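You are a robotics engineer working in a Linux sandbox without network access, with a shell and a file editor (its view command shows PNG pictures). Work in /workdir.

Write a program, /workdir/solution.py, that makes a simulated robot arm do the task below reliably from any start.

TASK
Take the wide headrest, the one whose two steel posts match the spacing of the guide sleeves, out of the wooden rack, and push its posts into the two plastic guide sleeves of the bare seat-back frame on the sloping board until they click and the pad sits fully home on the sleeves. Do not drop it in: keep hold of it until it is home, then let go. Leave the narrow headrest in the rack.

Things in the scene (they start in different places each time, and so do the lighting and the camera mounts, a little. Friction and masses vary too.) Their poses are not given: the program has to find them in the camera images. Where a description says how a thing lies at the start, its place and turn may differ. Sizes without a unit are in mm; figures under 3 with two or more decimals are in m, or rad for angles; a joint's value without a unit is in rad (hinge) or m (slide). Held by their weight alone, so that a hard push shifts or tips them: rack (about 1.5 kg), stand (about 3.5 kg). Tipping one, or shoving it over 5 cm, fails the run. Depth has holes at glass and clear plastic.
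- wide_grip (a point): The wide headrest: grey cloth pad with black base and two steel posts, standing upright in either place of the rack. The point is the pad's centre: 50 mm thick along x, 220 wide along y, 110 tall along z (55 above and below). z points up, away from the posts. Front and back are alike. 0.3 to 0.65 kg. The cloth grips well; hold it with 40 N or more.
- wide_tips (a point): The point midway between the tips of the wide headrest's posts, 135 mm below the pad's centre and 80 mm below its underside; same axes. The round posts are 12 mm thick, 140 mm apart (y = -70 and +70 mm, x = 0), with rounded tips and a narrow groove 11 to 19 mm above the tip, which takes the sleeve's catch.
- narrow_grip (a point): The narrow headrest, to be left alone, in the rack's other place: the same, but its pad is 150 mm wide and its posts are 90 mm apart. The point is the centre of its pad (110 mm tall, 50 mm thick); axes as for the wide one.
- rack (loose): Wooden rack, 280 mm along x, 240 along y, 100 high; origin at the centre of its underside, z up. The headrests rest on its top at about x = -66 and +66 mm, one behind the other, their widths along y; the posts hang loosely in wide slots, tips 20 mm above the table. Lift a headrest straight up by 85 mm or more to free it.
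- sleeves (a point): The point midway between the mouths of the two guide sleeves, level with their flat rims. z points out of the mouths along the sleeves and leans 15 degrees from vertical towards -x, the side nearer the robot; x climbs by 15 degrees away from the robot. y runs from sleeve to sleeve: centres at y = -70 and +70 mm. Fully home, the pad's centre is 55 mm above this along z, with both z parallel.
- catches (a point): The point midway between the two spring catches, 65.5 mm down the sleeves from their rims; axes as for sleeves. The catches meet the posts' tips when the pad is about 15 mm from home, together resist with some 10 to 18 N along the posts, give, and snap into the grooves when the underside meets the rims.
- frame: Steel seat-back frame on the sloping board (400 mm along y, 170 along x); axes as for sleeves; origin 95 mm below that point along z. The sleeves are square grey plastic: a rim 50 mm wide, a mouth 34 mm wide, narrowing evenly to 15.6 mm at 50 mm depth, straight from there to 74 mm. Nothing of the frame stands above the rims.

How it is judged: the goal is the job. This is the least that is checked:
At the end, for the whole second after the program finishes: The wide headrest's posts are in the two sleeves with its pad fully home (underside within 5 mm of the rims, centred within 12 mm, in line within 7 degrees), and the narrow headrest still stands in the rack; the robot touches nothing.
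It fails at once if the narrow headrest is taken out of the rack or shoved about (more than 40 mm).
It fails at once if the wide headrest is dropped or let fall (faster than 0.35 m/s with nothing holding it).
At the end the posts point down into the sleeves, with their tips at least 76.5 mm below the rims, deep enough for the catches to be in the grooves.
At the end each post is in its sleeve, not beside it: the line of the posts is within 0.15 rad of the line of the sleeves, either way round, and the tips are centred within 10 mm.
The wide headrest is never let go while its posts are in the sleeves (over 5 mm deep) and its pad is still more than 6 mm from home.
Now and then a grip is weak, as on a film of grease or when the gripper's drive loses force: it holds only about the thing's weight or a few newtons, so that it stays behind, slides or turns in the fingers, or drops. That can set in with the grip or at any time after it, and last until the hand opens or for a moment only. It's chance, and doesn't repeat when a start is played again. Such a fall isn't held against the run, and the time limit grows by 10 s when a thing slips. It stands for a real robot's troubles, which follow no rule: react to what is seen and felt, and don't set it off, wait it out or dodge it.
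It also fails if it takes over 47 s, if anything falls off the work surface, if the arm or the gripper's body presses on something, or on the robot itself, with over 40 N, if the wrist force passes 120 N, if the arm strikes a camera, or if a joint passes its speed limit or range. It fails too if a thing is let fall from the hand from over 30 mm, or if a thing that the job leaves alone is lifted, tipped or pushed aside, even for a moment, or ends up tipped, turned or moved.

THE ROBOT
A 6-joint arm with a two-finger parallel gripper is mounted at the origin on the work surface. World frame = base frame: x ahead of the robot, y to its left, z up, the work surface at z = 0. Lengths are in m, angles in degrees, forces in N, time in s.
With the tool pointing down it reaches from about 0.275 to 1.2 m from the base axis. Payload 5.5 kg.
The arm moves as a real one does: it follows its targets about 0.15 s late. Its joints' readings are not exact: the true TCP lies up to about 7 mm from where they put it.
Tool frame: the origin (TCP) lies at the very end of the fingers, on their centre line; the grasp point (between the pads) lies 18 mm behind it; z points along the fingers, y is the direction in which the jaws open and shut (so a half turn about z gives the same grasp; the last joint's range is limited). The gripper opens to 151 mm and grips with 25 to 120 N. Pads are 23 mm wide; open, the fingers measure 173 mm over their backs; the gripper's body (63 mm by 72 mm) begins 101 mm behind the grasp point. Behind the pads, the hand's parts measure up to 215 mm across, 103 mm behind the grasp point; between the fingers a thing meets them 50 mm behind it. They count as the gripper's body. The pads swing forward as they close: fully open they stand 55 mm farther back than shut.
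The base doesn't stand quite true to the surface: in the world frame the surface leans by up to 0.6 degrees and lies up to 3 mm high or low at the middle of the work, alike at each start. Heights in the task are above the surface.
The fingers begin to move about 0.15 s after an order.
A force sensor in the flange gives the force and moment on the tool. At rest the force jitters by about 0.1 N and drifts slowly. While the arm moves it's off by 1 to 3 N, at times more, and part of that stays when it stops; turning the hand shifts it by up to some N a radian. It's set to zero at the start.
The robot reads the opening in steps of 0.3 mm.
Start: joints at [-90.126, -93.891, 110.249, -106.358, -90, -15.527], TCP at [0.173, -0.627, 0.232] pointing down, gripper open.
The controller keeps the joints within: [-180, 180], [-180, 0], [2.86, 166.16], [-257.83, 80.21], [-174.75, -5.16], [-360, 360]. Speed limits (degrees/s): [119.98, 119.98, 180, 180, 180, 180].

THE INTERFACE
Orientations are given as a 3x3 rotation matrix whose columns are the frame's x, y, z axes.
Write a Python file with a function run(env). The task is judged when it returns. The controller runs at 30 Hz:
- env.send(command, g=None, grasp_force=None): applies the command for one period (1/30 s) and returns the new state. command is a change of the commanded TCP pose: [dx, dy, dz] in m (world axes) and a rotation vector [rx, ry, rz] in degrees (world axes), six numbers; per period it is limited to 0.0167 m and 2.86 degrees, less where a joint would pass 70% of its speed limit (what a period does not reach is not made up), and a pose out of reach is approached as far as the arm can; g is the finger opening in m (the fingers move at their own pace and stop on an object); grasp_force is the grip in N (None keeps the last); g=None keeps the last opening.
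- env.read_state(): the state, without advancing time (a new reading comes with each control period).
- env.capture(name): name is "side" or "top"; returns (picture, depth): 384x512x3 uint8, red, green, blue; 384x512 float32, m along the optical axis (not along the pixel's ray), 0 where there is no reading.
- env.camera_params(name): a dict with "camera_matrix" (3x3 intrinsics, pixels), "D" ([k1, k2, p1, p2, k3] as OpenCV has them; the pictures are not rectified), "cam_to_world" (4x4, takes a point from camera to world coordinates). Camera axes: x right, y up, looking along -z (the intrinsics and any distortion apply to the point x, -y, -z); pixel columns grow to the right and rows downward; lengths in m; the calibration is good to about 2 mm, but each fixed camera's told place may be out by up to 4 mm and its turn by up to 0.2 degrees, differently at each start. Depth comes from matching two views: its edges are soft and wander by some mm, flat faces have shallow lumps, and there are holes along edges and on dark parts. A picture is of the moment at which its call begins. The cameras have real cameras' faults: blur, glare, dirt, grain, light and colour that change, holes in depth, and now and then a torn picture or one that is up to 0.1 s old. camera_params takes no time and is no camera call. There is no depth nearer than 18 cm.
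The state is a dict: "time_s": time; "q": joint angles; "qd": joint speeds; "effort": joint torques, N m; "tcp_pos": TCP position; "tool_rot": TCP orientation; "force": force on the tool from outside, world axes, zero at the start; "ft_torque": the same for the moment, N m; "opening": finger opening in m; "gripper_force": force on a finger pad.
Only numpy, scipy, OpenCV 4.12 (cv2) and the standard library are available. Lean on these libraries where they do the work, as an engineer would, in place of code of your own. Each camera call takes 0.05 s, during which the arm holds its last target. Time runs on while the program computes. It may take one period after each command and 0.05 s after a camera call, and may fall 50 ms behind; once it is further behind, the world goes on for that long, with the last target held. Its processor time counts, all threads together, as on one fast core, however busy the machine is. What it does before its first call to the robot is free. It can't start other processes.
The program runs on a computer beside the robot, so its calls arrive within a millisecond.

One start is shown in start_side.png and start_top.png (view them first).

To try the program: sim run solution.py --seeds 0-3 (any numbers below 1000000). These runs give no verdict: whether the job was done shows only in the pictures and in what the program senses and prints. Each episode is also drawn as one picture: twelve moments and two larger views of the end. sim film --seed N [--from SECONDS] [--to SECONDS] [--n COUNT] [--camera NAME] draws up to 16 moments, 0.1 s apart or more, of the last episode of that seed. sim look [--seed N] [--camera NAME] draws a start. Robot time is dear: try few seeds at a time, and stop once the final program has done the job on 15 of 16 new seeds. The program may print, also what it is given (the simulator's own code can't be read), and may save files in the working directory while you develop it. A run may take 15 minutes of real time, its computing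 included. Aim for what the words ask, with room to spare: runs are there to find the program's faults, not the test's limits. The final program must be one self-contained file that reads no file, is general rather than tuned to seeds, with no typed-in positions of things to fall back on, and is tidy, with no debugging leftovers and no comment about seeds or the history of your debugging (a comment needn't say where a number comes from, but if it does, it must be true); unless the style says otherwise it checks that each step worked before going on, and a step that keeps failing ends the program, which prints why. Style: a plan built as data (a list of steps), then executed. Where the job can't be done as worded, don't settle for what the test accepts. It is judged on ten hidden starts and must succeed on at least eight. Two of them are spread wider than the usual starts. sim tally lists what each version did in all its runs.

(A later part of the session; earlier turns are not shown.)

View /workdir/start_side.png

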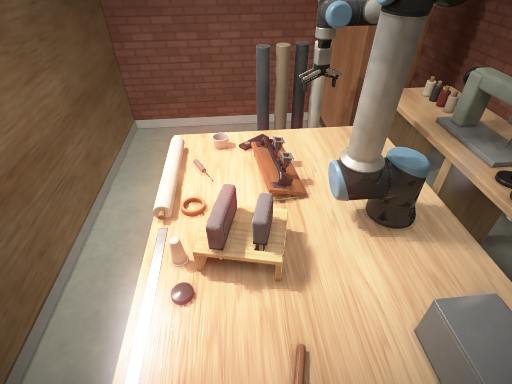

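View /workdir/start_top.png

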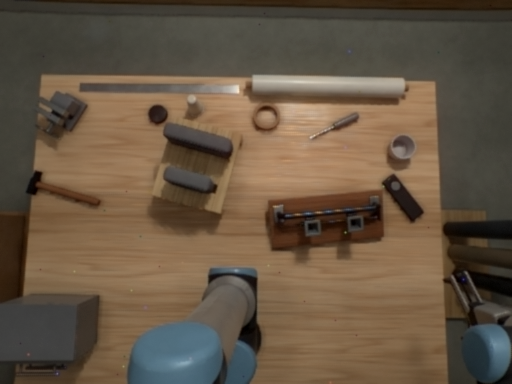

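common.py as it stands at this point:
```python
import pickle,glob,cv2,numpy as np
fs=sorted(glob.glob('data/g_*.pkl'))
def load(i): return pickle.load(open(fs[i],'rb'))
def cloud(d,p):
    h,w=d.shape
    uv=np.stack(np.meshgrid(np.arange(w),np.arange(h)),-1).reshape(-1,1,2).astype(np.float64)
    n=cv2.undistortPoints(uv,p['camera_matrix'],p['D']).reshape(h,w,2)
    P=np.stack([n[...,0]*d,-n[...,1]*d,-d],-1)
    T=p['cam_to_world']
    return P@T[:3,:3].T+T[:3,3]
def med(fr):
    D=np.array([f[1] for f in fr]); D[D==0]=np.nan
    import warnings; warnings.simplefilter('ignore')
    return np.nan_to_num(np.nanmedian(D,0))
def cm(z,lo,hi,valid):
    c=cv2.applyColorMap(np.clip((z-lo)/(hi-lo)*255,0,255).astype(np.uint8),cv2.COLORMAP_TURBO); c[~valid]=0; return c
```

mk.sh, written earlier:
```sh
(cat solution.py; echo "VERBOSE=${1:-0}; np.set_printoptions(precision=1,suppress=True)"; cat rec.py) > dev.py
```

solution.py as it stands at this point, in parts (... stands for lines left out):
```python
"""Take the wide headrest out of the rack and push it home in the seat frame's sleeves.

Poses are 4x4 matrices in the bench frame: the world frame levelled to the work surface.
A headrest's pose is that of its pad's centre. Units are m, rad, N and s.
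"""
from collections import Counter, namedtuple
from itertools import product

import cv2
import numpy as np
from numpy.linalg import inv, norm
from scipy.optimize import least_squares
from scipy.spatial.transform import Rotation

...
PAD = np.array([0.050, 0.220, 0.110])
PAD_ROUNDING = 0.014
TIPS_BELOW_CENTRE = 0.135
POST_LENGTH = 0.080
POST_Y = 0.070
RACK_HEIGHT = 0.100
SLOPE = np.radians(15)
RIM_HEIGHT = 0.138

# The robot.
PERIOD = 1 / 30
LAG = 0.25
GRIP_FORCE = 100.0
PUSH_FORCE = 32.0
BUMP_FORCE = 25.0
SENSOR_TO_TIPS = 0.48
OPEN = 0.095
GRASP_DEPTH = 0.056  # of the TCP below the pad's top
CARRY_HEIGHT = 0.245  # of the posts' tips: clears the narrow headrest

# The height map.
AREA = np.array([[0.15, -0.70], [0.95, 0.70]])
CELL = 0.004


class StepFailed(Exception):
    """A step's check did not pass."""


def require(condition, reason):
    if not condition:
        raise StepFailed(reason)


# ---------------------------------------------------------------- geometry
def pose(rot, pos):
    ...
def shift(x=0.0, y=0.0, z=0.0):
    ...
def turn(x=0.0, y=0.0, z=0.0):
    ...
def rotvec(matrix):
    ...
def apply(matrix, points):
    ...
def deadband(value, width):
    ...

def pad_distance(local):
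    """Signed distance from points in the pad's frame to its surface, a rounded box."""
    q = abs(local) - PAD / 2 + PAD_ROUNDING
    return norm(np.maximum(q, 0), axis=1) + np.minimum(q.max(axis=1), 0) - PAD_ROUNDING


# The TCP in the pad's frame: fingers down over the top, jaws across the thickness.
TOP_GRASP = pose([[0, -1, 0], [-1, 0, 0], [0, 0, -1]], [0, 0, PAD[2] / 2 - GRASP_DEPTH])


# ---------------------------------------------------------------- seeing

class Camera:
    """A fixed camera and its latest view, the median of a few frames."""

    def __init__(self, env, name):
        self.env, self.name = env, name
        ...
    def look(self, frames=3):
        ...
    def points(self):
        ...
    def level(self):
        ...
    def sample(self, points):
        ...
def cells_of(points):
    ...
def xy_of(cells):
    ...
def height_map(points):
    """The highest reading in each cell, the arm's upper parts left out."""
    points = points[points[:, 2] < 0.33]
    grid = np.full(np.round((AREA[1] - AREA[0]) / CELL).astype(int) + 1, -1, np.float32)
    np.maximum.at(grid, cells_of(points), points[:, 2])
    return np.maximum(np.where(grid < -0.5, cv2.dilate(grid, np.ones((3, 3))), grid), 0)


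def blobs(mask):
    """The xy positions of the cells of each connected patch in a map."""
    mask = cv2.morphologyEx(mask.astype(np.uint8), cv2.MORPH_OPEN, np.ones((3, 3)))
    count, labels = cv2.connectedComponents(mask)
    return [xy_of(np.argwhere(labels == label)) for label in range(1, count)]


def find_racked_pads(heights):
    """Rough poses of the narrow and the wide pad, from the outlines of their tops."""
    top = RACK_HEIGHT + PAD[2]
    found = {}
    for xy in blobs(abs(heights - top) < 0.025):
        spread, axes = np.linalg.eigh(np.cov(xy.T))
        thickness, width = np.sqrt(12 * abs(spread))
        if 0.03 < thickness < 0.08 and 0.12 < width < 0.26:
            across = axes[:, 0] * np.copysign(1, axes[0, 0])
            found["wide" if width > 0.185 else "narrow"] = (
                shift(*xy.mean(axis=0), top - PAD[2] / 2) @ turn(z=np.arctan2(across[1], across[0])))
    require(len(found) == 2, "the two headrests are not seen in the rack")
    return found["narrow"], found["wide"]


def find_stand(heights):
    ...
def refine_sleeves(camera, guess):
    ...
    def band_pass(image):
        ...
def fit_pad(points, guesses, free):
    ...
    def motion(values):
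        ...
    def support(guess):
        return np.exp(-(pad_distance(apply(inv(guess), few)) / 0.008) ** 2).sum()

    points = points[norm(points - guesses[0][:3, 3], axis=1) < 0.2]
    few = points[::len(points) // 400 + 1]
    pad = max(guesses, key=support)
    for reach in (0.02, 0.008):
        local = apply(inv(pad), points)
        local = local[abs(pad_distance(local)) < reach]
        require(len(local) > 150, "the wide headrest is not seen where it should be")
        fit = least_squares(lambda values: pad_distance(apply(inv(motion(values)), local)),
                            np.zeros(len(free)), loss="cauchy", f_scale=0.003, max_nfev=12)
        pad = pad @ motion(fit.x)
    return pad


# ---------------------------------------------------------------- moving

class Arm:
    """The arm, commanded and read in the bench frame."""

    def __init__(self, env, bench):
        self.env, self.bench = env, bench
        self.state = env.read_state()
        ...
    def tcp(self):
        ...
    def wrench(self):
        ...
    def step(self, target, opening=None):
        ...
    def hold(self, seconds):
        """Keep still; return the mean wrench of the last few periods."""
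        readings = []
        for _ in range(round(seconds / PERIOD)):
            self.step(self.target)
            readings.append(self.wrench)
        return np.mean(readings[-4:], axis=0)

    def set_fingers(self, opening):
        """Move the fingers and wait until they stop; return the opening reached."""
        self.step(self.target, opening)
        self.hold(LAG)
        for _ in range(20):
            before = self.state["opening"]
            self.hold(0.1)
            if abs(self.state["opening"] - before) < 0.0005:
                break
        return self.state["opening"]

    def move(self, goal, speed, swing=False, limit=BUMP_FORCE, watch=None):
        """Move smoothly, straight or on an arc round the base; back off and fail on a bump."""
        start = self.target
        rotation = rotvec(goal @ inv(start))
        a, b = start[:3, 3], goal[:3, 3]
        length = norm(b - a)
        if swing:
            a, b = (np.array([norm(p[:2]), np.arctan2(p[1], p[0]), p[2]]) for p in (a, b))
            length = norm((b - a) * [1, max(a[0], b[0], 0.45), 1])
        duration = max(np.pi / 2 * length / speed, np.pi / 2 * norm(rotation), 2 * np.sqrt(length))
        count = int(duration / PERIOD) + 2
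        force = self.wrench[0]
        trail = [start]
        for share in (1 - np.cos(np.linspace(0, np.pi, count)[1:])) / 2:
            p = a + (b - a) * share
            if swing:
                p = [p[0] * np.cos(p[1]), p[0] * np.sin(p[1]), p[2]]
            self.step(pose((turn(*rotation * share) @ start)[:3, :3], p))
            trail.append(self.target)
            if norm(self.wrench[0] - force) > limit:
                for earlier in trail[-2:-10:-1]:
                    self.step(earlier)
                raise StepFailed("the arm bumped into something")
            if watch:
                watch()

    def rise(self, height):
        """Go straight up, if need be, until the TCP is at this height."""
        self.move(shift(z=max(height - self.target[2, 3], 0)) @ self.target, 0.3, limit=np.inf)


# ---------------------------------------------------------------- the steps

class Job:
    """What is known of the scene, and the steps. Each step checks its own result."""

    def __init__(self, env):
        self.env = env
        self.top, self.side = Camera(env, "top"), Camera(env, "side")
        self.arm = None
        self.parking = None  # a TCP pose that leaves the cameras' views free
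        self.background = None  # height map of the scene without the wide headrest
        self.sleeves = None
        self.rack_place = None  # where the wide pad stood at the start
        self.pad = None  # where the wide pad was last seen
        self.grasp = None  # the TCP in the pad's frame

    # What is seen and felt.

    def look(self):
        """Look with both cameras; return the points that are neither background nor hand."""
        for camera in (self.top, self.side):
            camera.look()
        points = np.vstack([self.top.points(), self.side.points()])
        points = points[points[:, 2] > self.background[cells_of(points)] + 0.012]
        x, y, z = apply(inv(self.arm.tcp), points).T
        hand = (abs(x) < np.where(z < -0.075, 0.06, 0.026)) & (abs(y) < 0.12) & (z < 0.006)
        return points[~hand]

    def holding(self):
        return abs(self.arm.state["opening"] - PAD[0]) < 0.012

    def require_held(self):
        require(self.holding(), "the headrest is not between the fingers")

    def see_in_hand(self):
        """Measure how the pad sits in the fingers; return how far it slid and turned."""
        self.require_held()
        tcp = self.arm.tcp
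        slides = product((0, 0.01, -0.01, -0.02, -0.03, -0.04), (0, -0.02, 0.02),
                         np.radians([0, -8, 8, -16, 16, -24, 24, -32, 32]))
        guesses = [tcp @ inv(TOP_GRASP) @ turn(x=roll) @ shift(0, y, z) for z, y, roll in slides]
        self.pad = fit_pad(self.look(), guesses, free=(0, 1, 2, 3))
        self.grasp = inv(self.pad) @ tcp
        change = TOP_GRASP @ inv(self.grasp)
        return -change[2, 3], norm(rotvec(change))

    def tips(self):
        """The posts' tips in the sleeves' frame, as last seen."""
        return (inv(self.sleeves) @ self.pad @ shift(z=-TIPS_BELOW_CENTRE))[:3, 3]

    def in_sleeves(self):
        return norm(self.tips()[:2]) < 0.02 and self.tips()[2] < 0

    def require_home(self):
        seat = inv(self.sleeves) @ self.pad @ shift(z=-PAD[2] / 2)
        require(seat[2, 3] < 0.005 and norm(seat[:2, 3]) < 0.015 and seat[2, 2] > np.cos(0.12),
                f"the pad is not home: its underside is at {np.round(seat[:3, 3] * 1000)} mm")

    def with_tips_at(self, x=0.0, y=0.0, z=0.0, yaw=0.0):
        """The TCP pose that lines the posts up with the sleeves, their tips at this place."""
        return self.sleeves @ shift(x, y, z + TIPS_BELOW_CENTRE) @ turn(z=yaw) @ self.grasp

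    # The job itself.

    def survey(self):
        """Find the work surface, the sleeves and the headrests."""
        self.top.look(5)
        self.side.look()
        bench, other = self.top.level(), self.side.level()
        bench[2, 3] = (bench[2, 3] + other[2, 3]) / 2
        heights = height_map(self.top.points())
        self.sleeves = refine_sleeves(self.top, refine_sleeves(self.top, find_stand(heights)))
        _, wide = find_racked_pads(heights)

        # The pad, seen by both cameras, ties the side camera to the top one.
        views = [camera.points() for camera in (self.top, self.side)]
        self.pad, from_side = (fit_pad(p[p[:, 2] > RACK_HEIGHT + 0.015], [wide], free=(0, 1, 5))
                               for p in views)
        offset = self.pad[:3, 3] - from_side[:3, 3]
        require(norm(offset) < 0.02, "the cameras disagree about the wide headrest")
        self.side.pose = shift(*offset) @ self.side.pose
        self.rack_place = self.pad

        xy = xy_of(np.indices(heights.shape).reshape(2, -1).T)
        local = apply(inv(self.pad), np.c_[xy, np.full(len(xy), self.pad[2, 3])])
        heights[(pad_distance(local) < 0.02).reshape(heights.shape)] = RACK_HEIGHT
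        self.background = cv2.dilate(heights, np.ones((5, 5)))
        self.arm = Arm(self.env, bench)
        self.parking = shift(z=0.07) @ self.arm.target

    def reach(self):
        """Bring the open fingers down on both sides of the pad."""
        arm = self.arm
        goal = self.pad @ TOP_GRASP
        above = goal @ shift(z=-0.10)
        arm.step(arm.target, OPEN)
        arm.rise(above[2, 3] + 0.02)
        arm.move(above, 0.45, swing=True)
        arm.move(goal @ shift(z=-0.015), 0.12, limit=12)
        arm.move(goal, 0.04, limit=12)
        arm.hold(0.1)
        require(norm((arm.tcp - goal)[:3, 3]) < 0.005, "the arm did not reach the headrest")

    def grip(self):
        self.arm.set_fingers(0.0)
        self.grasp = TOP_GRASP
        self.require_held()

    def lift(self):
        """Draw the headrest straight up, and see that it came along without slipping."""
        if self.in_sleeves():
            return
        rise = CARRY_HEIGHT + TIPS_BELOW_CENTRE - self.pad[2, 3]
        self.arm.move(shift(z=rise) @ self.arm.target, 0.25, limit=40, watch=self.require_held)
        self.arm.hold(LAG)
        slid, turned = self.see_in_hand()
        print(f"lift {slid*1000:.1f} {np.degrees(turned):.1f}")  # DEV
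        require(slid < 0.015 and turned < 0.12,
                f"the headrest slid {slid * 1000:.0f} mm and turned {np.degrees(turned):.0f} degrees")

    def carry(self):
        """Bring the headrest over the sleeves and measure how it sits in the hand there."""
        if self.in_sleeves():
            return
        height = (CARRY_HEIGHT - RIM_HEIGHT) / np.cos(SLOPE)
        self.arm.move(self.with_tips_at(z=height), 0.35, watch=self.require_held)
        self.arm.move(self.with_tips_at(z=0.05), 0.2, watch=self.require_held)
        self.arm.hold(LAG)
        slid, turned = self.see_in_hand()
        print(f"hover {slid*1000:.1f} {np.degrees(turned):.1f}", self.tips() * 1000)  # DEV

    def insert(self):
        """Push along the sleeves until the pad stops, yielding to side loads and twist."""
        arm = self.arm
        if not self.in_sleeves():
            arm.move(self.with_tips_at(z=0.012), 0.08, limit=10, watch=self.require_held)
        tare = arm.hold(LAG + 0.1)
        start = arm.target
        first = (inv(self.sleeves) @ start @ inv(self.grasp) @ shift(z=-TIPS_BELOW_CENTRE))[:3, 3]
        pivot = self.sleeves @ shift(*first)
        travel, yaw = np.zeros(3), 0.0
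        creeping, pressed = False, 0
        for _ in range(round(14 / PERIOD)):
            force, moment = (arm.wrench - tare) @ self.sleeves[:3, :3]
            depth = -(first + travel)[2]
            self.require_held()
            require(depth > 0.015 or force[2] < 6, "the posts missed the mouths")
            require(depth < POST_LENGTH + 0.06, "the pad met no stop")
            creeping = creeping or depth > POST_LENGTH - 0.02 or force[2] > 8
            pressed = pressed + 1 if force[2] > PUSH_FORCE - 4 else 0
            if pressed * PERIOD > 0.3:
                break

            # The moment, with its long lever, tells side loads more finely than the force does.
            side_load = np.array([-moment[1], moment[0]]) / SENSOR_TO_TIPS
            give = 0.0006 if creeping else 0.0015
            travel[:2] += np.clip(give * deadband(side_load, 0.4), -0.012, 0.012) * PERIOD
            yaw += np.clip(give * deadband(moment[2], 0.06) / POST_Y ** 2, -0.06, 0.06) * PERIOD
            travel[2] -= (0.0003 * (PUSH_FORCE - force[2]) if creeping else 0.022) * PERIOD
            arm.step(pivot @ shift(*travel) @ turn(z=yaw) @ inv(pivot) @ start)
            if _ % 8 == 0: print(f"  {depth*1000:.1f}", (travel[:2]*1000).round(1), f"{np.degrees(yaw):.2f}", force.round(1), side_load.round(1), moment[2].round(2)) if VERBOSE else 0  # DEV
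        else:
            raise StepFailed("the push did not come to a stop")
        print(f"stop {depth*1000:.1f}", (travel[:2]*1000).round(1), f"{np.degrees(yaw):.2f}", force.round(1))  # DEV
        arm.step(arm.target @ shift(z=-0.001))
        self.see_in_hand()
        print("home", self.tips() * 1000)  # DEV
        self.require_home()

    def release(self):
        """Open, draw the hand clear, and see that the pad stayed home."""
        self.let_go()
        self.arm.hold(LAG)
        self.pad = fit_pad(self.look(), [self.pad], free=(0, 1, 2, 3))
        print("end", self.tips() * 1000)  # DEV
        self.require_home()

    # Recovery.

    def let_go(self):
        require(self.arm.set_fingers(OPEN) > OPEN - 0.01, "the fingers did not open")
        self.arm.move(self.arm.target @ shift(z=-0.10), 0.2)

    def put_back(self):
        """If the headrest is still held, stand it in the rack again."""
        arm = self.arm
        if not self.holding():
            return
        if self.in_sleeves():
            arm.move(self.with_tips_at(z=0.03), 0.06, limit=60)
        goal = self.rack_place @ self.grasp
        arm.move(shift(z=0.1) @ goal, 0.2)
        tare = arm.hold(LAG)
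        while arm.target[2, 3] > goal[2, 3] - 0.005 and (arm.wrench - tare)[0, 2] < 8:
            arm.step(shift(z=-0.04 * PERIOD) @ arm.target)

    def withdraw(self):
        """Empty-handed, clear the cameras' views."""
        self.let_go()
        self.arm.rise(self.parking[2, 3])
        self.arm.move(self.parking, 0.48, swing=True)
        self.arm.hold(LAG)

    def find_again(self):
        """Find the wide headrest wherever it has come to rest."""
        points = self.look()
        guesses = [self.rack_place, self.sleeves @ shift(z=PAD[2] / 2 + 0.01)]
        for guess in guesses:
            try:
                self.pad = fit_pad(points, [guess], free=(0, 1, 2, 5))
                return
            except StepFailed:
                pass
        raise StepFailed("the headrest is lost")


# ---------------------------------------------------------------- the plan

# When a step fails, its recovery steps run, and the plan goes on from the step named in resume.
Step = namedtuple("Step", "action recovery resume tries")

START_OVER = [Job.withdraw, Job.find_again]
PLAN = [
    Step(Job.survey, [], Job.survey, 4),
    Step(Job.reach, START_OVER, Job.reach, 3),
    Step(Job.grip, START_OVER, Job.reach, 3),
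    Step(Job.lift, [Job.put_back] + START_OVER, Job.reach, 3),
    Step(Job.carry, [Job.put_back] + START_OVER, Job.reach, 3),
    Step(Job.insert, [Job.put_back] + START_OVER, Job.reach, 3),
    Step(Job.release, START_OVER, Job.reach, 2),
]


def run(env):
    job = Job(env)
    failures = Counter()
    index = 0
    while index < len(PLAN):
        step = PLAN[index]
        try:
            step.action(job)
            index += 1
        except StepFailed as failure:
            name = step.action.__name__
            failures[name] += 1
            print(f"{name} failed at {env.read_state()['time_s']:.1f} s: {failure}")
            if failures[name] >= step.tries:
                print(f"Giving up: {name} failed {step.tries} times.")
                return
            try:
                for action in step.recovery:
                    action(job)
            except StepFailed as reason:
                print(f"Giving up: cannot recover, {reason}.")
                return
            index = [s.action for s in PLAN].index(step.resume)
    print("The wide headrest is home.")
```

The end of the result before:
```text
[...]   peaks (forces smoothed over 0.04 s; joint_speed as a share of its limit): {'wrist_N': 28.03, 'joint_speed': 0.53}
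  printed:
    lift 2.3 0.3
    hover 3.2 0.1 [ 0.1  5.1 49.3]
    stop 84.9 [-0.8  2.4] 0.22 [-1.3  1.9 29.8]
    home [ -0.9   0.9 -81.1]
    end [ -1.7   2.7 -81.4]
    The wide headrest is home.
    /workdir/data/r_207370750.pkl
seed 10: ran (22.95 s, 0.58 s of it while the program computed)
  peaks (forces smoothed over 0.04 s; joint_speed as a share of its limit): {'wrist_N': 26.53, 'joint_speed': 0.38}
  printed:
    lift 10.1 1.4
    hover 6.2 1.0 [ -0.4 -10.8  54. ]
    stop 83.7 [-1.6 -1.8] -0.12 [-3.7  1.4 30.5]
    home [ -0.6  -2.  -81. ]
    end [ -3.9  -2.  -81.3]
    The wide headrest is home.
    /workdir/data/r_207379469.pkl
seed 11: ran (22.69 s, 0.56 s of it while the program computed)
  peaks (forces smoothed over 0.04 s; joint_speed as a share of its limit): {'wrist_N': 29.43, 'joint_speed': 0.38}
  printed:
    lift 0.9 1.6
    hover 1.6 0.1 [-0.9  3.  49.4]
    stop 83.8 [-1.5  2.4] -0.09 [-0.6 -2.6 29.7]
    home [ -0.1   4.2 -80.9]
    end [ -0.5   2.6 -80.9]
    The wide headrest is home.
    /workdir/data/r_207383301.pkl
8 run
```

```bash
cd /workdir; python3 - <<'E'
s=open('solution.py').read()
def rep(a,b):
    global s
    assert s.count(a)==1,(s.count(a),a); s=s.replace(a,b)
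rep('''# ---------------------------------------------------------------- moving
''','''def find_loose_pad(points):
    """Pose of the wide pad, however it lies, among points that were not there at the start."""
    patches = blobs(height_map(points) > 0.02)
    require(patches, "the wide headrest is not seen")
    middle = max(patches, key=len).mean(axis=0)
    points = points[(norm(points[:, :2] - middle, axis=1) < 0.15) & (points[:, 2] < MAP_CEILING)]
    require(len(points) > 150, "the wide headrest is not seen")
    along = np.linalg.eigh(np.cov(points.T))[1][:, 2]
    level = Rotation.align_vectors([along, [0, 0, 1]], [[0, 1, 0], [0, 0, 1]], [100, 1])[0]
    centre = pose(level.as_matrix(), points.mean(axis=0))
    guesses = [centre @ shift(x, y, z) @ turn(y=lean) for x, y, z, lean in product(
        (0, -0.015, 0.015), (0, -0.02, 0.02), (0, -0.015, -0.03), np.radians(range(-90, 90, 15)))]
    pad = fit_pad(points, guesses, free=range(6))
    if pad[2, 2] < 0:
        pad = pad @ turn(y=np.pi)
    return pad if pad[0, 0] > 0 else pad @ turn(z=np.pi)


# ---------------------------------------------------------------- moving
''')
rep("points[:, 2] < 0.33]","points[:, 2] < MAP_CEILING]")
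rep("CELL = 0.004\n","CELL = 0.004\nMAP_CEILING = 0.30\n")
rep('''    def set_fingers(self''','''    def settle(self):
        """Come to rest in free space, and allow for motion that the controller's limits cut off."""
        self.hold(LAG + 0.1)
        miss = inv(self.target) @ self.tcp
        if norm(miss[:3, 3]) > 0.003 or norm(rotvec(miss)) > 0.01:
            self.target = self.tcp

    def set_fingers(self''')
rep('''        arm.move(above, 0.45, swing=True)
''','''        arm.move(above, 0.45, swing=True)
        arm.settle()
''')
rep('''watch=self.require_held)
        self.arm.hold(LAG)
        slid, turned = self.see_in_hand()
        print(f"hover''','''watch=self.require_held)
        self.arm.settle()
        slid, turned = self.see_in_hand()
        print(f"hover''')
a=s.index("        points = self.look()\n        guesses = [self.rack_place"); b=s.index("\n\n# ---------------------------------------------------------------- the plan")
s=s[:a]+'''        self.pad = find_loose_pad(self.look())
        print("found", self.pad[:3, 3]*1000, np.degrees(rotvec(self.pad)), self.rack_place[:3, 3]*1000, self.tips()*1000)  # DEV
        require(self.pad[2, 2] > np.cos(0.7), "the headrest has fallen over")
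'''+s[b:]
open('solution.py','w').write(s)
E
python3 - <<'E'
import pickle,numpy as np
r=pickle.load(open('/workdir/data/r_206943262.pkl','rb'))
qd=np.array([l[2]['qd'] for l in r['log']]); t=np.array([l[2]['time_s'] for l in r['log']])
print(abs(qd).max(0).round(),t[abs(qd).argmax(0)])
for f in ('r_207509375','r_205976525'):
  r=pickle.load(open(f'/workdir/data/{f}.pkl','rb'))
  print([(round(l[2]['time_s'],1),round(l[2]['gripper_force']),round(l[2]['opening']*1e3,1)) for l in r['log'][180::20]])
E
cat > fault.py <<'E'

_run2 = run
def run(env):
    class F:
        def __init__(s): s.phase=0; s.z0=None; s.n=0; s.st=env.read_state()
        def camera_params(s,n): return env.camera_params(n)
        def read_state(s): return env.read_state()
        def capture(s,n): return env.capture(n)
        def send(s,c,g=None,grasp_force=None):
            p=s.st['tcp_pos']
            if s.phase==0 and s.st['gripper_force']>60: s.phase=1; s.p0=p.copy(); s.top=0
            if s.phase==1:
                d=p-s.p0; s.top=max(s.top,p[2]); lat=np.hypot(*d[:2])
                if eval(WHEN): s.phase=2; g=GAP; print('FAULT at',round(s.st['time_s'],2))
            elif s.phase==2:
                s.n+=1
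                if s.n>=TICKS: s.phase=3; g=0.
            s.st=env.send(c,g=g,grasp_force=grasp_force); return s.st
    _run2(F())
E
cat > mkf.sh <<'E'
# name when gap ticks
(cat solution.py; echo "VERBOSE=0; np.set_printoptions(precision=1,suppress=True); WHEN='$2'; GAP=$3; TICKS=$4"; cat fault.py rec.py) > f_$1.py
E
sh mkf.sh behind 'c[2]>0' 0.056 25; sh mkf.sh slide 'c[2]>0' 0.054 10; sh mkf.sh carry 'lat>0.22' 0.056 12; sh mkf.sh sleeve 'lat>0.2 and p[2]<0.245' 0.056 15
sim run f_behind.py --seeds 12; sim run f_slide.py --seeds 13; sim run f_carry.py --seeds 14;  sim run f_sleeve.py --seeds 15
```

```text
[79. 29. 21. 26. 17. 81.] [11.675  11.2417  8.9    23.0167 11.7417 11.675 ]
[(6.7, 69, 48.0), (7.7, 69, 48.0), (8.3, 69, 48.0), (9.0, 69, 48.0), (9.7, 69, 48.0), (10.7, 69, 48.0), (11.4, 69, 48.0), (12.0, 69, 48.0), (12.7, 69, 48.0), (13.4, 69, 48.0), (14.0, 69, 48.0), (14.7, 69, 48.0), (15.4, 69, 48.0), (16.0, 70, 48.0), (16.7, 69, 48.0), (17.4, 70, 48.0), (18.0, 70, 48.0), (18.7, 70, 48.0), (19.4, 70, 48.0), (20.0, 100, 47.0), (20.7, 101, 47.0), (21.7, 0, 94.4), (22.4, 0, 95.0)]
[(6.7, 0, 95.0), (7.4, 101, 47.0), (8.1, 88, 47.4), (8.7, 88, 47.4), (9.8, 88, 47.4), (10.4, 88, 47.4), (11.1, 88, 47.4), (11.8, 88, 47.4), (12.4, 88, 47.4), (13.5, 88, 47.4), (14.1, 88, 47.4), (14.8, 88, 47.4), (15.5, 88, 47.4), (16.1, 88, 47.4), (16.8, 88, 47.4), (17.5, 88, 47.4), (18.1, 88, 47.4), (18.8, 87, 47.4), (19.5, 87, 47.4), (20.1, 88, 47.4), (20.8, 88, 47.4), (21.5, 88, 47.4), (22.1, 100, 47.0), (23.2, 0, 53.4), (23.8, 0, 95.0), (24.5, 0, 95.0)]
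seed 12: ran (37.62 s, 0.65 s of it while the program computed)
  peaks (forces smoothed over 0.04 s; joint_speed as a share of its limit): {'wrist_N': 34.48, 'joint_speed': 0.57}
  printed:
    FAULT at 7.49
    lift failed at 8.6 s: the headrest is not between the fingers
    found [511.9 153.5 153.5] [-0.1  0.5 -2.1] [516.2 153.9 155. ] [   6.6  388.8 -125.5]
    lift 0.6 0.0
    hover 0.9 0.5 [-3.2  4.7 49.7]
    stop 83.8 [-1.2  1.1] 0.13 [ 2.   0.1 29.7]
    home [  0.4  -2.4 -81. ]
    end [  0.5  -1.5 -80.5]
    The wide headrest is home.
    /workdir/data/r_208996700.pkl
seed 12 drawn, picture: /workdir/pics/film_23_12.png
1 run
seed 13: ran (44.91 s, 0.64 s of it while the program computed)
  peaks (forces smoothed over 0.04 s; joint_speed as a share of its limit): {'wrist_N': 43.73, 'joint_speed': 0.55}
  printed:
    FAULT at 8.38
    lift 39.0 0.6
    lift failed at 10.4 s: the headrest slid 39 mm and turned 1 degrees
    found [391.5 331.5 153.8] [ -0.3   0.4 -12.2] [390.  331.9 155. ] [-167.4  467.6  -78.5]
    lift 0.3 0.5
    hover 0.5 0.9 [-4.3  6.9 49.8]
    stop 83.0 [-1.1  1. ] -0.05 [-0.8  0.9 29.7]
    home [  0.6  -0.7 -80.5]
    end [ -0.4   0.7 -80.7]
    The wide headrest is home.
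    /workdir/data/r_209663278.pkl
seed 13 drawn, picture: /workdir/pics/film_24_13.png
1 run
seed 14: ran (18.0 s, 0.43 s of it while the program computed)
  peaks (forces smoothed over 0.04 s; joint_speed as a share of its limit): {'wrist_N': 11.57, 'joint_speed': 0.41}
  printed:
    lift 2.0 1.1
    FAULT at 11.38
    carry failed at 12.1 s: the headrest is not between the fingers
    found [613.5 147.2 109.7] [ 50.4 -79.2 -50.2] [453.8 303.5 155. ] [193.3 297.3 -81.4]
    Giving up: cannot recover, the headrest has fallen over.
    /workdir/data/r_209972592.pkl
seed 14 drawn, picture: /workdir/pics/film_25_14.png
1 run
seed 15: ran (19.2 s, 0.57 s of it while the program computed)
  peaks (forces smoothed over 0.04 s; joint_speed as a share of its limit): {'wrist_N': 42.92, 'joint_speed': 0.46}
  printed:
    lift 4.1 0.4
    hover 3.9 0.1 [-1.  -3.4 49.7]
    FAULT at 14.41
    stop 48.0 [-1.1 -0.4] -0.02 [-2.8  0.3 34.7]
    home [  0.2   2.3 -81.2]
    end [ -0.9   3.  -81.4]
    The wide headrest is home.
    /workdir/data/r_210320748.pkl
seed 15 drawn, picture: /workdir/pics/film_26_15.png
1 run
```

View /workdir/pics/film_25_14.png

```bash
cd /workdir; python3 - <<'E'
import pickle,numpy as np,glob
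for f in sorted(glob.glob('data/r_*.pkl')):
  r=pickle.load(open(f,'rb')); g=np.array([l[2]['gripper_force'] for l in r['log']]); k=np.flatnonzero(g>50)
  print(f,np.percentile(g[k[5]:k[-5]],[2,50,98]).round(), g[k[0]:k[0]+16:2].round())
E
```

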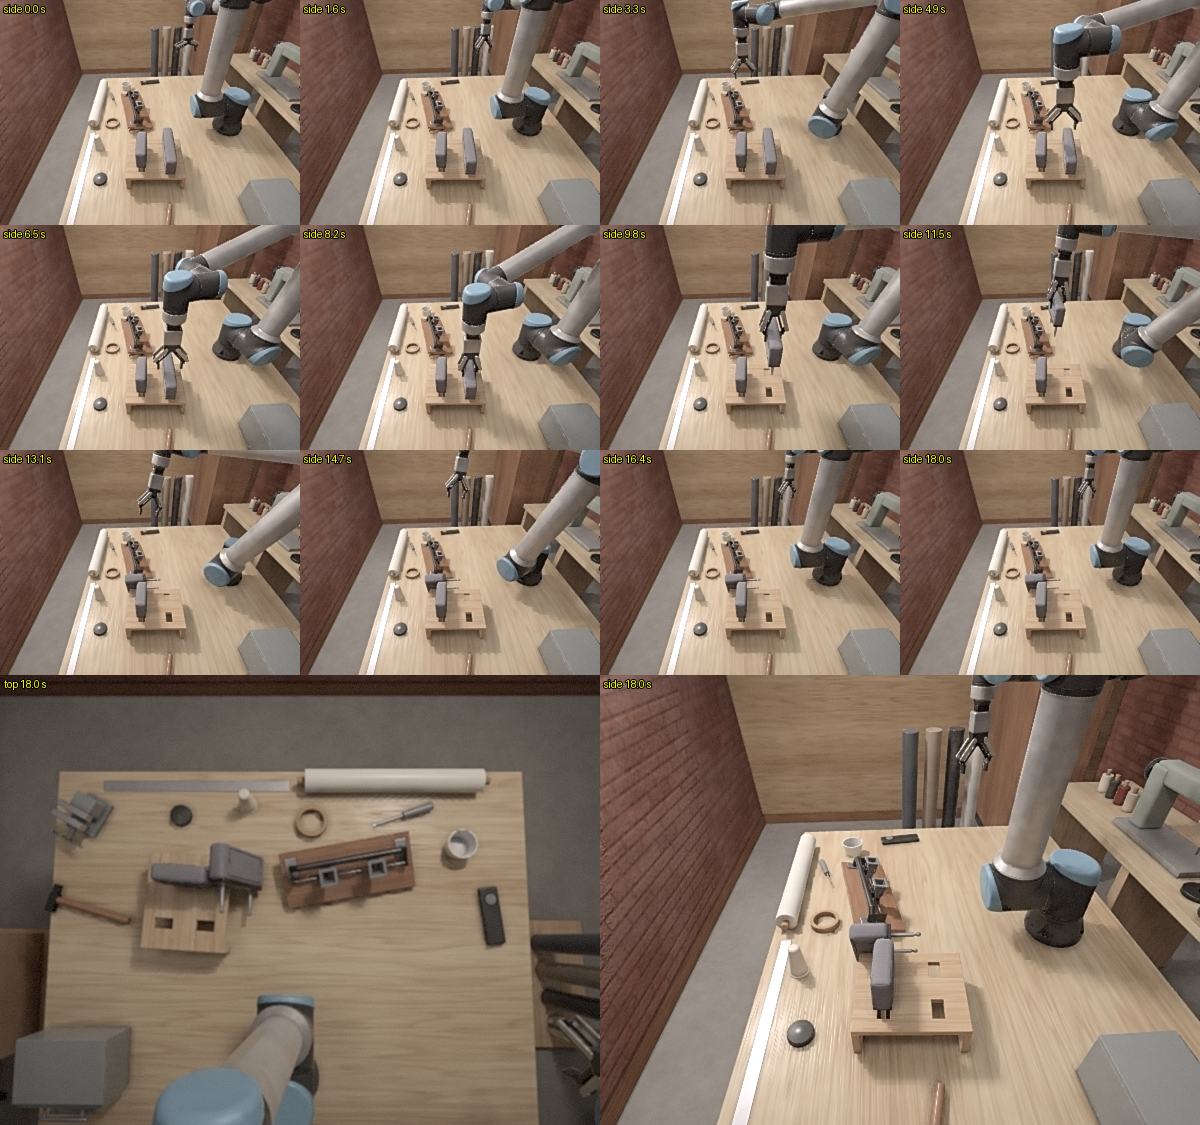

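```text
data/r_202652337.pkl [81. 84. 89.] [81. 81. 81. 81. 81. 81. 81. 81.]
data/r_202811228.pkl [82. 83. 88.] [80. 81. 81. 82. 82. 82. 82. 82.]
data/r_205779625.pkl [104. 104. 108.] [ 90. 101. 101. 102. 103. 104. 104. 104.]
data/r_205802763.pkl [104. 104. 108.] [ 90. 101. 101. 101. 104. 104. 104. 104.]
data/r_205828183.pkl [104. 104. 108.] [ 90. 101. 101. 101. 103. 104. 104. 104.]
data/r_205976525.pkl [ 87.  88. 102.] [ 90. 101. 101. 102. 102. 102. 102. 102.]
data/r_206897833.pkl [104. 104. 107.] [ 90. 101. 101. 102. 104. 104. 104. 104.]
data/r_206920795.pkl [104. 104. 108.] [ 90. 101. 101. 102. 103. 104. 104. 104.]
data/r_206926703.pkl [104. 104. 108.] [ 90. 101. 101. 101. 104. 104. 104. 104.]
data/r_206943262.pkl [104. 104. 107.] [ 90. 101. 102. 102. 104. 104. 104. 104.]
data/r_207370750.pkl [104. 104. 107.] [ 91. 101. 101. 102. 103. 104. 104. 104.]
data/r_207379469.pkl [104. 104. 108.] [ 90. 101. 101. 101. 103. 104. 104. 104.]
data/r_207383301.pkl [104. 104. 107.] [ 90. 101. 101. 101. 103. 104. 104. 104.]
data/r_207509375.pkl [ 69.  69. 101.] [ 90. 101. 101. 102. 101.  81.  70.  70.]
data/r_208996700.pkl [  0.   0. 108.] [ 90. 101. 101. 101. 103.   0.   0.   0.]
data/r_209663278.pkl [  0. 104. 108.] [ 90. 102. 102. 102. 104.   0.   0.   0.]
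data/r_209972592.pkl [103. 104. 104.] [ 90. 102. 102. 102. 104. 104. 104. 104.]
data/r_210320748.pkl [  0. 103. 104.] [ 90. 101. 101. 101. 103. 104. 104. 104.]
```

```bash
cd /workdir; cp solution.py old1.py; python3 - <<'E'
s=open('solution.py').read()
def rep(a,b):
    global s
    assert s.count(a)==1,(s.count(a),a); s=s.replace(a,b)
rep('''OPEN = 0.095
GRASP_DEPTH = 0.056  # of the TCP below the pad's top
CARRY_HEIGHT = 0.245  # of the posts' tips: clears the narrow headrest
''','''CARRY_HEIGHT = 0.380  # of the pad's centre: the posts clear the narrow headrest
''')
rep('''def require(condition''','''class Lost(StepFailed):
    """The headrest is not in the hand."""


def require(condition''')
a=s.index("# The TCP in the pad's frame: fingers down"); b=s.index("# ---------------------------------------------------------------- seeing")
s=s[:a]+'''# A way to hold the pad: the TCP in the pad's frame, the pad's axis between the jaws,
# and the openings for coming and for leaving.
Grasp = namedtuple("Grasp", "tcp jaw_axis coming leaving")

# From the top, across the thickness. It is so deep that if the fingers slide during the push,
# the palm takes over after a centimetre.
TOP_GRASP = Grasp(pose([[0, -1, 0], [-1, 0, 0], [0, 0, -1]], [0, 0, -0.001]), 0, 0.095, 0.095)
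# For a headrest that has fallen over: from a face, across the height, one finger between the posts.
FACE_GRASP = Grasp(pose([[0, 0, -1], [-1, 0, 0], [0, 1, 0]], [-0.028, 0, 0]), 2, 0.138, 0.121)
# The open fingers' tips and knuckles at a face grasp, in the tool frame.
FACE_GRASP_OUTLINE = np.array([(x, side * y, z) for x, side, (y, z) in product(
    (-0.008, 0.008), (-1, 1), ((0.074, -0.036), (0.095, -0.085)))])


'''+s[b:]
rep('''        pad = pad @ motion(fit.x)
    return pad
''','''        pad = pad @ motion(fit.x)
    distance = pad_distance(apply(inv(pad), points))
    if SHARE: print("   share", len(local), round(np.mean(abs(distance[distance < 0.03]) < 0.007), 2))  # DEV
    require(np.mean(abs(distance[distance < 0.03]) < 0.007) > 0.6,
            "what is seen there does not have the wide pad's shape")
    return pad
''')
rep('''    if pad[2, 2] < 0:
        pad = pad @ turn(y=np.pi)
    return pad if pad[0, 0] > 0 else pad @ turn(z=np.pi)
''','''
    # A steep pad is taken to stand on its posts; otherwise they are looked for on both sides.
    x, y, z = apply(inv(pad), points).T
    posts = z[(abs(x) < 0.03) & (abs(abs(y) - POST_Y) < 0.015) & (abs(abs(z) - 0.105) < 0.03)]
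    upward = pad[2, 2] if abs(pad[2, 2]) > 0.5 and len(posts) < 20 else -np.sign(posts).sum()
    if SHARE: print("   posts", (posts > 0).sum(), (posts < 0).sum())  # DEV
    require(upward != 0, "the wide headrest's posts are not seen")
    return pad if upward > 0 else pad @ turn(y=np.pi)
''')
rep("np.pi / 2 * norm(rotation), 2 * np.sqrt(length))","1.25 * norm(rotation), 2 * np.sqrt(length))")
rep("max(a[0], b[0], 0.45)","max(a[0], b[0], 0.42)")
rep('''        """Go straight up, if need be, until the TCP is at this height."""
        self.move(shift(z=max(height - self.target[2, 3], 0)) @ self.target, 0.3, limit=np.inf)
''','''        """Go straight up, if need be, until the TCP is at this height."""
        if self.target[2, 3] < height:
            self.move(shift(z=height - self.target[2, 3]) @ self.target, 0.3)
''')
a=s.index("class Job:")
s=s[:a]+'''class Job:
    """What is known of the scene, and the steps. Each step checks its own result."""

    def __init__(self, env):
        self.env = env
        self.top, self.side = Camera(env, "top"), Camera(env, "side")
        self.arm = None
        self.parking = None  # a TCP pose that leaves the cameras' views free
        self.background = None  # height map of the scene without the wide headrest
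        self.sleeves = None
        self.rack_place = None  # where the wide pad stood at the start
        self.pad = None  # where the wide pad was last seen
        self.grasp = TOP_GRASP  # as planned
        self.hold = None  # as measured: the TCP in the pad's frame
        self.tare = None  # the wrench with nothing in the way

    # What is seen and felt.

    def look(self):
        """Look with both cameras; return the points that are neither background nor hand."""
        for camera in (self.top, self.side):
            camera.look()
        points = np.vstack([self.top.points(), self.side.points()])
        points = points[points[:, 2] > self.background[cells_of(points)] + 0.012]
        x, y, z = apply(inv(self.arm.tcp), points).T
        hand = (abs(x) < np.where(z < -0.075, 0.06, 0.026)) & (abs(y) < 0.12) & (z < 0.006)
        return points[~hand]

    def require_held(self):
        if abs(self.arm.state["opening"] - PAD[self.grasp.jaw_axis]) > 0.014:
            raise Lost("the headrest is not between the fingers")

    def require_firm(self):
        self.require_held()
        force = self.arm.state["gripper_force"]
        require(force > 0.9 * GRIP_FORCE, f"the grip has sagged to {force:.0f} N")

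    def see_in_hand(self):
        """Measure how the pad sits in the fingers; return how far it has slid and turned."""
        self.require_held()
        tcp = self.arm.tcp
        slips = product((0, -0.01, 0.01, 0.02, 0.03, 0.04), (0, -0.02, 0.02),
                        np.radians([0, -8, 8, -16, 16, -24, 24, -32, 32]))
        guesses = [tcp @ turn(y=swing) @ shift(x, 0, z) @ inv(self.grasp.tcp) for z, x, swing in slips]
        points = self.look()
        self.arm.hold(PERIOD)
        self.require_held()
        self.pad = fit_pad(points, guesses, free=(0, 1, 2, 3 + self.grasp.jaw_axis))
        self.hold = inv(self.pad) @ tcp
        slip = inv(self.hold) @ self.grasp.tcp
        return slip[2, 3], norm(rotvec(slip))

    def tips(self):
        """The posts' tips in the sleeves' frame, as last seen."""
        return (inv(self.sleeves) @ self.pad @ shift(z=-TIPS_BELOW_CENTRE))[:3, 3]

    def in_sleeves(self):
        return norm(self.tips()[:2]) < 0.02 and self.tips()[2] < 0 and self.pad[2, 2] > 0.85

    def in_rack(self):
        return norm((self.pad - self.rack_place)[:3, 3]) < 0.025 and self.pad[2, 2] > 0.95

    def require_home(self):
        seat = inv(self.sleeves) @ self.pad @ shift(z=-PAD[2] / 2)
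        require(seat[2, 3] < 0.005 and norm(seat[:2, 3]) < 0.02 and seat[2, 2] > np.cos(0.12),
                f"the pad is not home: its underside is at {np.round(seat[:3, 3] * 1000)} mm")

    def with_tips_at(self, height):
        """The TCP pose that lines the posts up with the sleeves, their tips so far above the rims."""
        return self.sleeves @ shift(z=height + TIPS_BELOW_CENTRE) @ self.hold

    def choose_grasp(self):
        """Choose how to take the pad as it lies. Its front and back are alike."""
        upright = self.pad[2, 2] > np.cos(0.7)
        if self.pad[0 if upright else 2, 0] < 0:
            self.pad = self.pad @ turn(z=np.pi)
        if upright:
            return TOP_GRASP
        for lean, flip in product(np.radians([0, -15, 15, -30, 30]), (0, np.pi)):
            grasp = FACE_GRASP._replace(tcp=turn(z=lean) @ FACE_GRASP.tcp @ turn(z=flip))
            tcp = self.pad @ grasp.tcp
            outline = apply(tcp, FACE_GRASP_OUTLINE)
            inside = ((outline[:, :2] > AREA[0]) & (outline[:, :2] < AREA[1])).all()
            if (inside and tcp[2, 2] < -np.cos(0.7) and tcp[:3, 1] @ self.parking[:3, 1] >= 0
                    and (outline[:, 2] > self.background[cells_of(outline)]).all()):
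                return grasp
        raise StepFailed("the headrest has fallen where the fingers cannot get round it")

    # The job itself.

    def survey(self):
        """Find the work surface, the sleeves and the wide headrest."""
        self.top.look(5)
        self.side.look()
        bench, other = self.top.level(), self.side.level()
        bench[2, 3] = (bench[2, 3] + other[2, 3]) / 2
        heights = height_map(self.top.points())
        self.sleeves = refine_sleeves(self.top, refine_sleeves(self.top, find_stand(heights)))
        rough = find_racked_pad(heights)

        # The pad, seen by both cameras, ties the side camera to the top one.
        views = [camera.points() for camera in (self.top, self.side)]
        self.pad, from_side = (fit_pad(p[p[:, 2] > RACK_HEIGHT + 0.015], [rough], free=(0, 1, 5))
                               for p in views)
        offset = self.pad[:3, 3] - from_side[:3, 3]
        require(norm(offset) < 0.02, "the cameras disagree about the wide headrest")
        self.side.pose = shift(*offset) @ self.side.pose
        self.rack_place = self.pad

        xy = xy_of(np.indices(heights.shape).reshape(2, -1).T)
        local = apply(inv(self.pad), np.c_[xy, np.full(len(xy), self.pad[2, 3])])
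        under_pad = (pad_distance(local) < 0.02).reshape(heights.shape)
        heights[under_pad] = np.minimum(heights[under_pad], RACK_HEIGHT)
        self.background = cv2.dilate(heights, np.ones((5, 5)))
        self.arm = Arm(self.env, bench)
        self.parking = shift(z=0.07) @ self.arm.target

    def reach(self):
        """Bring the open fingers down on both sides of the pad."""
        arm = self.arm
        self.grasp = self.choose_grasp()
        goal = self.pad @ self.grasp.tcp
        above = goal @ shift(z=-0.10)
        arm.step(arm.target, self.grasp.coming)
        if norm((above - arm.target)[:3, 3]) > 0.03:
            arm.rise(max(above[2, 3], self.parking[2, 3]))
            arm.move(shift(z=max(0.25 - above[2, 3], 0)) @ above, 0.45, swing=True)
        if norm((above - arm.target)[:3, 3]) > 0.001:
            arm.move(above, 0.2, limit=TOUCH_FORCE)
        self.tare = arm.settle()
        arm.move(goal @ shift(z=-0.015), 0.12, limit=TOUCH_FORCE)
        arm.move(goal, 0.04, limit=TOUCH_FORCE)
        arm.hold(0.1)
        require(norm((arm.tcp - goal)[:3, 3]) < 0.005, "the arm did not reach the headrest")

    def grip(self):
        self.arm.set_fingers(0.0)
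        self.hold = self.grasp.tcp
        self.require_held()

    def lift(self):
        """Draw the headrest straight up. Over the rack, where it can be mended, refuse a poor grip."""
        if self.in_sleeves():
            return
        racked = self.in_rack()
        self.arm.move(shift(z=CARRY_HEIGHT - self.pad[2, 3]) @ self.arm.target, 0.25, limit=30,
                      watch=self.require_firm if racked else self.require_held)
        self.arm.hold(LAG)
        slid, turned = self.see_in_hand()
        print(f"lift {slid*1000:.1f} {np.degrees(turned):.1f}")  # DEV
        require(not racked or (slid < 0.018 and turned < 0.15),
                f"the headrest slid {slid * 1000:.0f} mm and turned {np.degrees(turned):.0f} degrees")

    def carry(self):
        """Bring the headrest over the sleeves and measure how it sits in the hand there."""
        if self.in_sleeves():
            return
        arm = self.arm
        over = self.with_tips_at(0.112)
        if arm.target[2, 2] < -0.7 and self.grasp is not TOP_GRASP:
            # Turn it lying first, so that standing it up is a plain bend of the wrist.
            lying = over @ inv(self.hold) @ turn(y=SLOPE - np.pi / 2) @ self.hold
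            arm.move(lying, 0.4, swing=True, watch=self.require_held)
        arm.move(over, 0.4, swing=True, watch=self.require_held)
        arm.move(self.with_tips_at(0.05), 0.2, watch=self.require_held)
        arm.settle()
        slid, turned = self.see_in_hand()
        print(f"hover {slid*1000:.1f} {np.degrees(turned):.1f}", self.tips() * 1000, arm.state["q"])  # DEV

    def insert(self):
        """Push along the sleeves until the pad stops, yielding to side loads and twist."""
        arm = self.arm
        if not self.in_sleeves():
            arm.move(self.with_tips_at(0.012), 0.08, limit=TOUCH_FORCE, watch=self.require_held)
            self.tare = arm.hold(LAG + 0.1)
        start = arm.target
        first = (inv(self.sleeves) @ start @ inv(self.hold) @ shift(z=-TIPS_BELOW_CENTRE))[:3, 3]
        pivot = self.sleeves @ shift(*first)
        travel, yaw = np.zeros(3), 0.0
        creeping, pressed = False, 0.0
        deadline = arm.state["time_s"] + 15
        while pressed < 0.3:
            force, moment = (arm.wrench - self.tare) @ self.sleeves[:3, :3]
            depth = -(first + travel)[2]
            self.require_held()
            require(depth > 0.015 or force[2] < 6, "the posts missed the mouths")
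            require(depth < POST_LENGTH + 0.06 and arm.state["time_s"] < deadline,
                    "the push did not come to a stop")
            creeping = creeping or depth > POST_LENGTH - 0.02 or force[2] > 8
            pressed = pressed + PERIOD if force[2] > PUSH_FORCE - 4 else 0.0

            if self.grasp is TOP_GRASP:
                # With the sensor straight above the tips, the moment is the finer gauge.
                side_load = deadband(np.array([-moment[1], moment[0]]) / SENSOR_TO_TIPS, 0.4)
                twist = deadband(moment[2], 0.06)
            else:
                side_load, twist = deadband(force[:2], 1.5), 0.0
            give = 0.0006 if creeping else 0.0015  # m/s for each N
            travel[:2] += np.clip(give * side_load, -0.012, 0.012) * PERIOD
            yaw += np.clip(give * twist / POST_Y ** 2, -0.06, 0.06) * PERIOD
            travel[2] -= (0.0003 * (PUSH_FORCE - force[2]) if creeping else 0.022) * PERIOD
            arm.step(pivot @ shift(*travel) @ turn(z=yaw) @ inv(pivot) @ start)
            if VERBOSE and round(arm.state["time_s"] * 30) % 8 == 0: print(f"  {depth*1000:.1f}", (travel[:2]*1000).round(1), f"{np.degrees(yaw):.2f}", force.round(1), moment.round(2))  # DEV
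        print(f"stop {depth*1000:.1f}", (travel[:2]*1000).round(1), f"{np.degrees(yaw):.2f}", force.round(1))  # DEV
        arm.step(shift(*self.sleeves[:3, 2] * 0.001) @ arm.target)
        self.see_in_hand()
        print("home", self.tips() * 1000)  # DEV
        self.require_home()

    def let_go(self):
        """Open the fingers and draw the hand back along them."""
        opening = self.arm.set_fingers(self.grasp.leaving)
        require(opening > self.grasp.leaving - 0.004, "the fingers did not open")
        self.arm.move(self.arm.target @ shift(z=-0.10), 0.2)
        self.arm.hold(LAG)

    def inspect(self):
        """See that the pad has stayed home."""
        self.pad = fit_pad(self.look(), [self.pad], free=(0, 1, 2, 3))
        print("end", self.tips() * 1000)  # DEV
        self.require_home()

    # Recovery.

    def put_back(self):
        """Stand a poorly held headrest in the rack again."""
        arm = self.arm
        arm.hold(LAG)
        self.see_in_hand()
        require(norm((self.pad - self.rack_place)[:2, 3]) < 0.04, "the headrest is not over the rack")
        goal = self.rack_place @ self.hold
        height = self.pad[2, 3] - self.rack_place[2, 3]
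        if height > POST_LENGTH:
            arm.move(shift(z=POST_LENGTH + 0.015) @ goal, 0.2, watch=self.require_held)
        tare = arm.hold(LAG)
        while arm.target[2, 3] > goal[2, 3] - 0.005 and (arm.wrench - tare)[0, 2] < 6:
            arm.step(shift(z=-0.035 * PERIOD) @ arm.target)
            self.require_held()
        if arm.target[2, 3] > goal[2, 3] + 0.01:
            self.see_in_hand()
            require(self.in_rack(), "the posts did not go back into the slots")

    def back_off(self):
        """Take the posts out of the sleeves for a new try; once in the catches, only ease off."""
        latched = self.in_sleeves() and self.tips()[2] < 0.008 - POST_LENGTH
        arm = self.arm
        if latched:
            arm.move(shift(*self.sleeves[:3, 2] * 0.001) @ arm.target, 0.02, limit=np.inf)
            return
        out = inv(self.sleeves) @ (self.with_tips_at(0.05) - arm.target)
        arm.move(shift(*self.sleeves[:3, 2] * max(out[2, 3], 0)) @ arm.target, 0.08,
                 limit=PUSH_FORCE + BUMP_FORCE, watch=self.require_held)
        arm.hold(LAG)
        self.see_in_hand()

    def find_again(self):
        """Find the headrest: in the rack, in the sleeves, or else anywhere, with the arm parked."""
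        points = self.look()
        for seat in (self.rack_place, self.sleeves @ shift(z=PAD[2] / 2 + 0.008)):
            with suppress(StepFailed):
                self.pad = fit_pad(points, [seat], free=(0, 1, 2, 5))
                if self.in_rack() or self.in_sleeves():
                    print("found seated", self.pad[:3, 3]*1000, self.rack_place[:3, 3]*1000, self.tips()*1000)  # DEV
                    return
        self.arm.rise(self.parking[2, 3])
        self.arm.move(self.parking, 0.45, swing=True)
        self.arm.settle()
        self.pad = find_loose_pad(self.look())
        with suppress(StepFailed):  # The fall may have moved the stand, or may hide its sleeves.
            self.sleeves = refine_sleeves(self.top, self.sleeves)
        print("found", self.pad[:3, 3]*1000, self.pad[:3, :3].round(2).tolist())  # DEV


# ---------------------------------------------------------------- the plan

# recovery lists the steps to take when this one fails; its last one is where the plan goes on.
Step = namedtuple("Step", "action recovery")

START_OVER = [Job.let_go, Job.find_again, Job.reach]
PLAN = [
    Step(Job.survey, [Job.survey]),
    Step(Job.reach, START_OVER),
    Step(Job.grip, START_OVER),
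    Step(Job.lift, [Job.put_back] + START_OVER),
    Step(Job.carry, [Job.carry]),
    Step(Job.insert, [Job.back_off, Job.carry]),
    Step(Job.let_go, [Job.let_go]),
    Step(Job.inspect, [Job.find_again, Job.reach]),
]
TRIES = 4


def run(env):
    job = Job(env)
    actions = [step.action for step in PLAN]
    failures = Counter()
    queue = list(PLAN)
    while queue:
        step = queue.pop(0)
        try:
            step.action(job)
        except StepFailed as failure:
            name = step.action.__name__
            failures[name] += 1
            print(f"{name} failed at {env.read_state()['time_s']:.1f} s: {failure}")
            recovery = START_OVER if isinstance(failure, Lost) else step.recovery
            if not recovery or failures[name] >= TRIES:
                print(f"Giving up at {name}: {failure}")
                return
            *remedies, resume = recovery
            queue = [Step(action, []) for action in remedies] + PLAN[actions.index(resume):]
    print("The wide headrest is home.")
'''
rep("from collections import Counter, namedtuple\n","from collections import Counter, namedtuple\nfrom contextlib import suppress\n")
rep("BUMP_FORCE = 25.0\n","BUMP_FORCE = 25.0\nTOUCH_FORCE = 12.0\n")
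rep('''        self.hold(LAG + 0.1)
        miss''','''        wrench = self.hold(LAG + 0.1)
        miss''')
rep('''            self.target = self.tcp

    def set_f''','''            self.target = self.tcp
        return wrench

    def set_f''')
rep('''def find_racked_pads(heights):
    """Rough poses of the narrow and the wide pad, from the outlines of their tops."""''','''def find_racked_pad(heights):
    """Rough pose of the wide pad, told from the narrow one by the outlines of their tops."""''')
rep('''return found["narrow"], found["wide"]''','''return found["wide"]''')
open('solution.py','w').write(s)
E
sed -i 's/VERBOSE=${1:-0};/SHARE=${2:-0}; VERBOSE=${1:-0};/' mk.sh; sed -i 's/VERBOSE=0;/SHARE=1; VERBOSE=1;/' mkf.sh
cat > t5.py <<'E'
from common import *
import solution as S, sys, time
S.SHARE=1
np.set_printoptions(precision=3,suppress=True)
print(np.linalg.det(S.FACE_GRASP.tcp),np.linalg.det(S.TOP_GRASP.tcp))
class REnv:
    def __init__(s,r): s.r=r; s.k=0; s.state=r['caps'][0][1]
    def camera_params(s,n): return s.r['p'][n]
    def read_state(s): return s.state
    def capture(s,n):
        c=s.r['caps'][s.k]; assert c[0]==n; s.k+=1; s.state=c[1]; return c[2]
r=pickle.load(open(sys.argv[1],'rb')); e=REnv(r); j=S.Job(e); j.survey()
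e.k=len(r['caps'])-6; j.arm.state=r['caps'][-1][1]; t=time.time(); j.pad=S.find_loose_pad(j.look()); print(j.pad,time.time()-t); print(j.pad@j.choose_grasp().tcp)
E
python3 t5.py data/r_209972592.pkl
```

```text
1.0 1.0
   share 1269 0.95
   share 1622 0.98
   share 2130 0.92
   posts 172 0
[[ 0.004 -0.     1.     0.613]
 [-0.905 -0.426  0.004  0.147]
 [ 0.426 -0.905 -0.002  0.11 ]
 [ 0.     0.     0.     1.   ]] 0.13762736320495605
[[ 0.002 -1.    -0.004  0.613]
 [-0.821 -0.004  0.57   0.163]
 [-0.57   0.002 -0.821  0.087]
 [ 0.     0.     0.     1.   ]]
```

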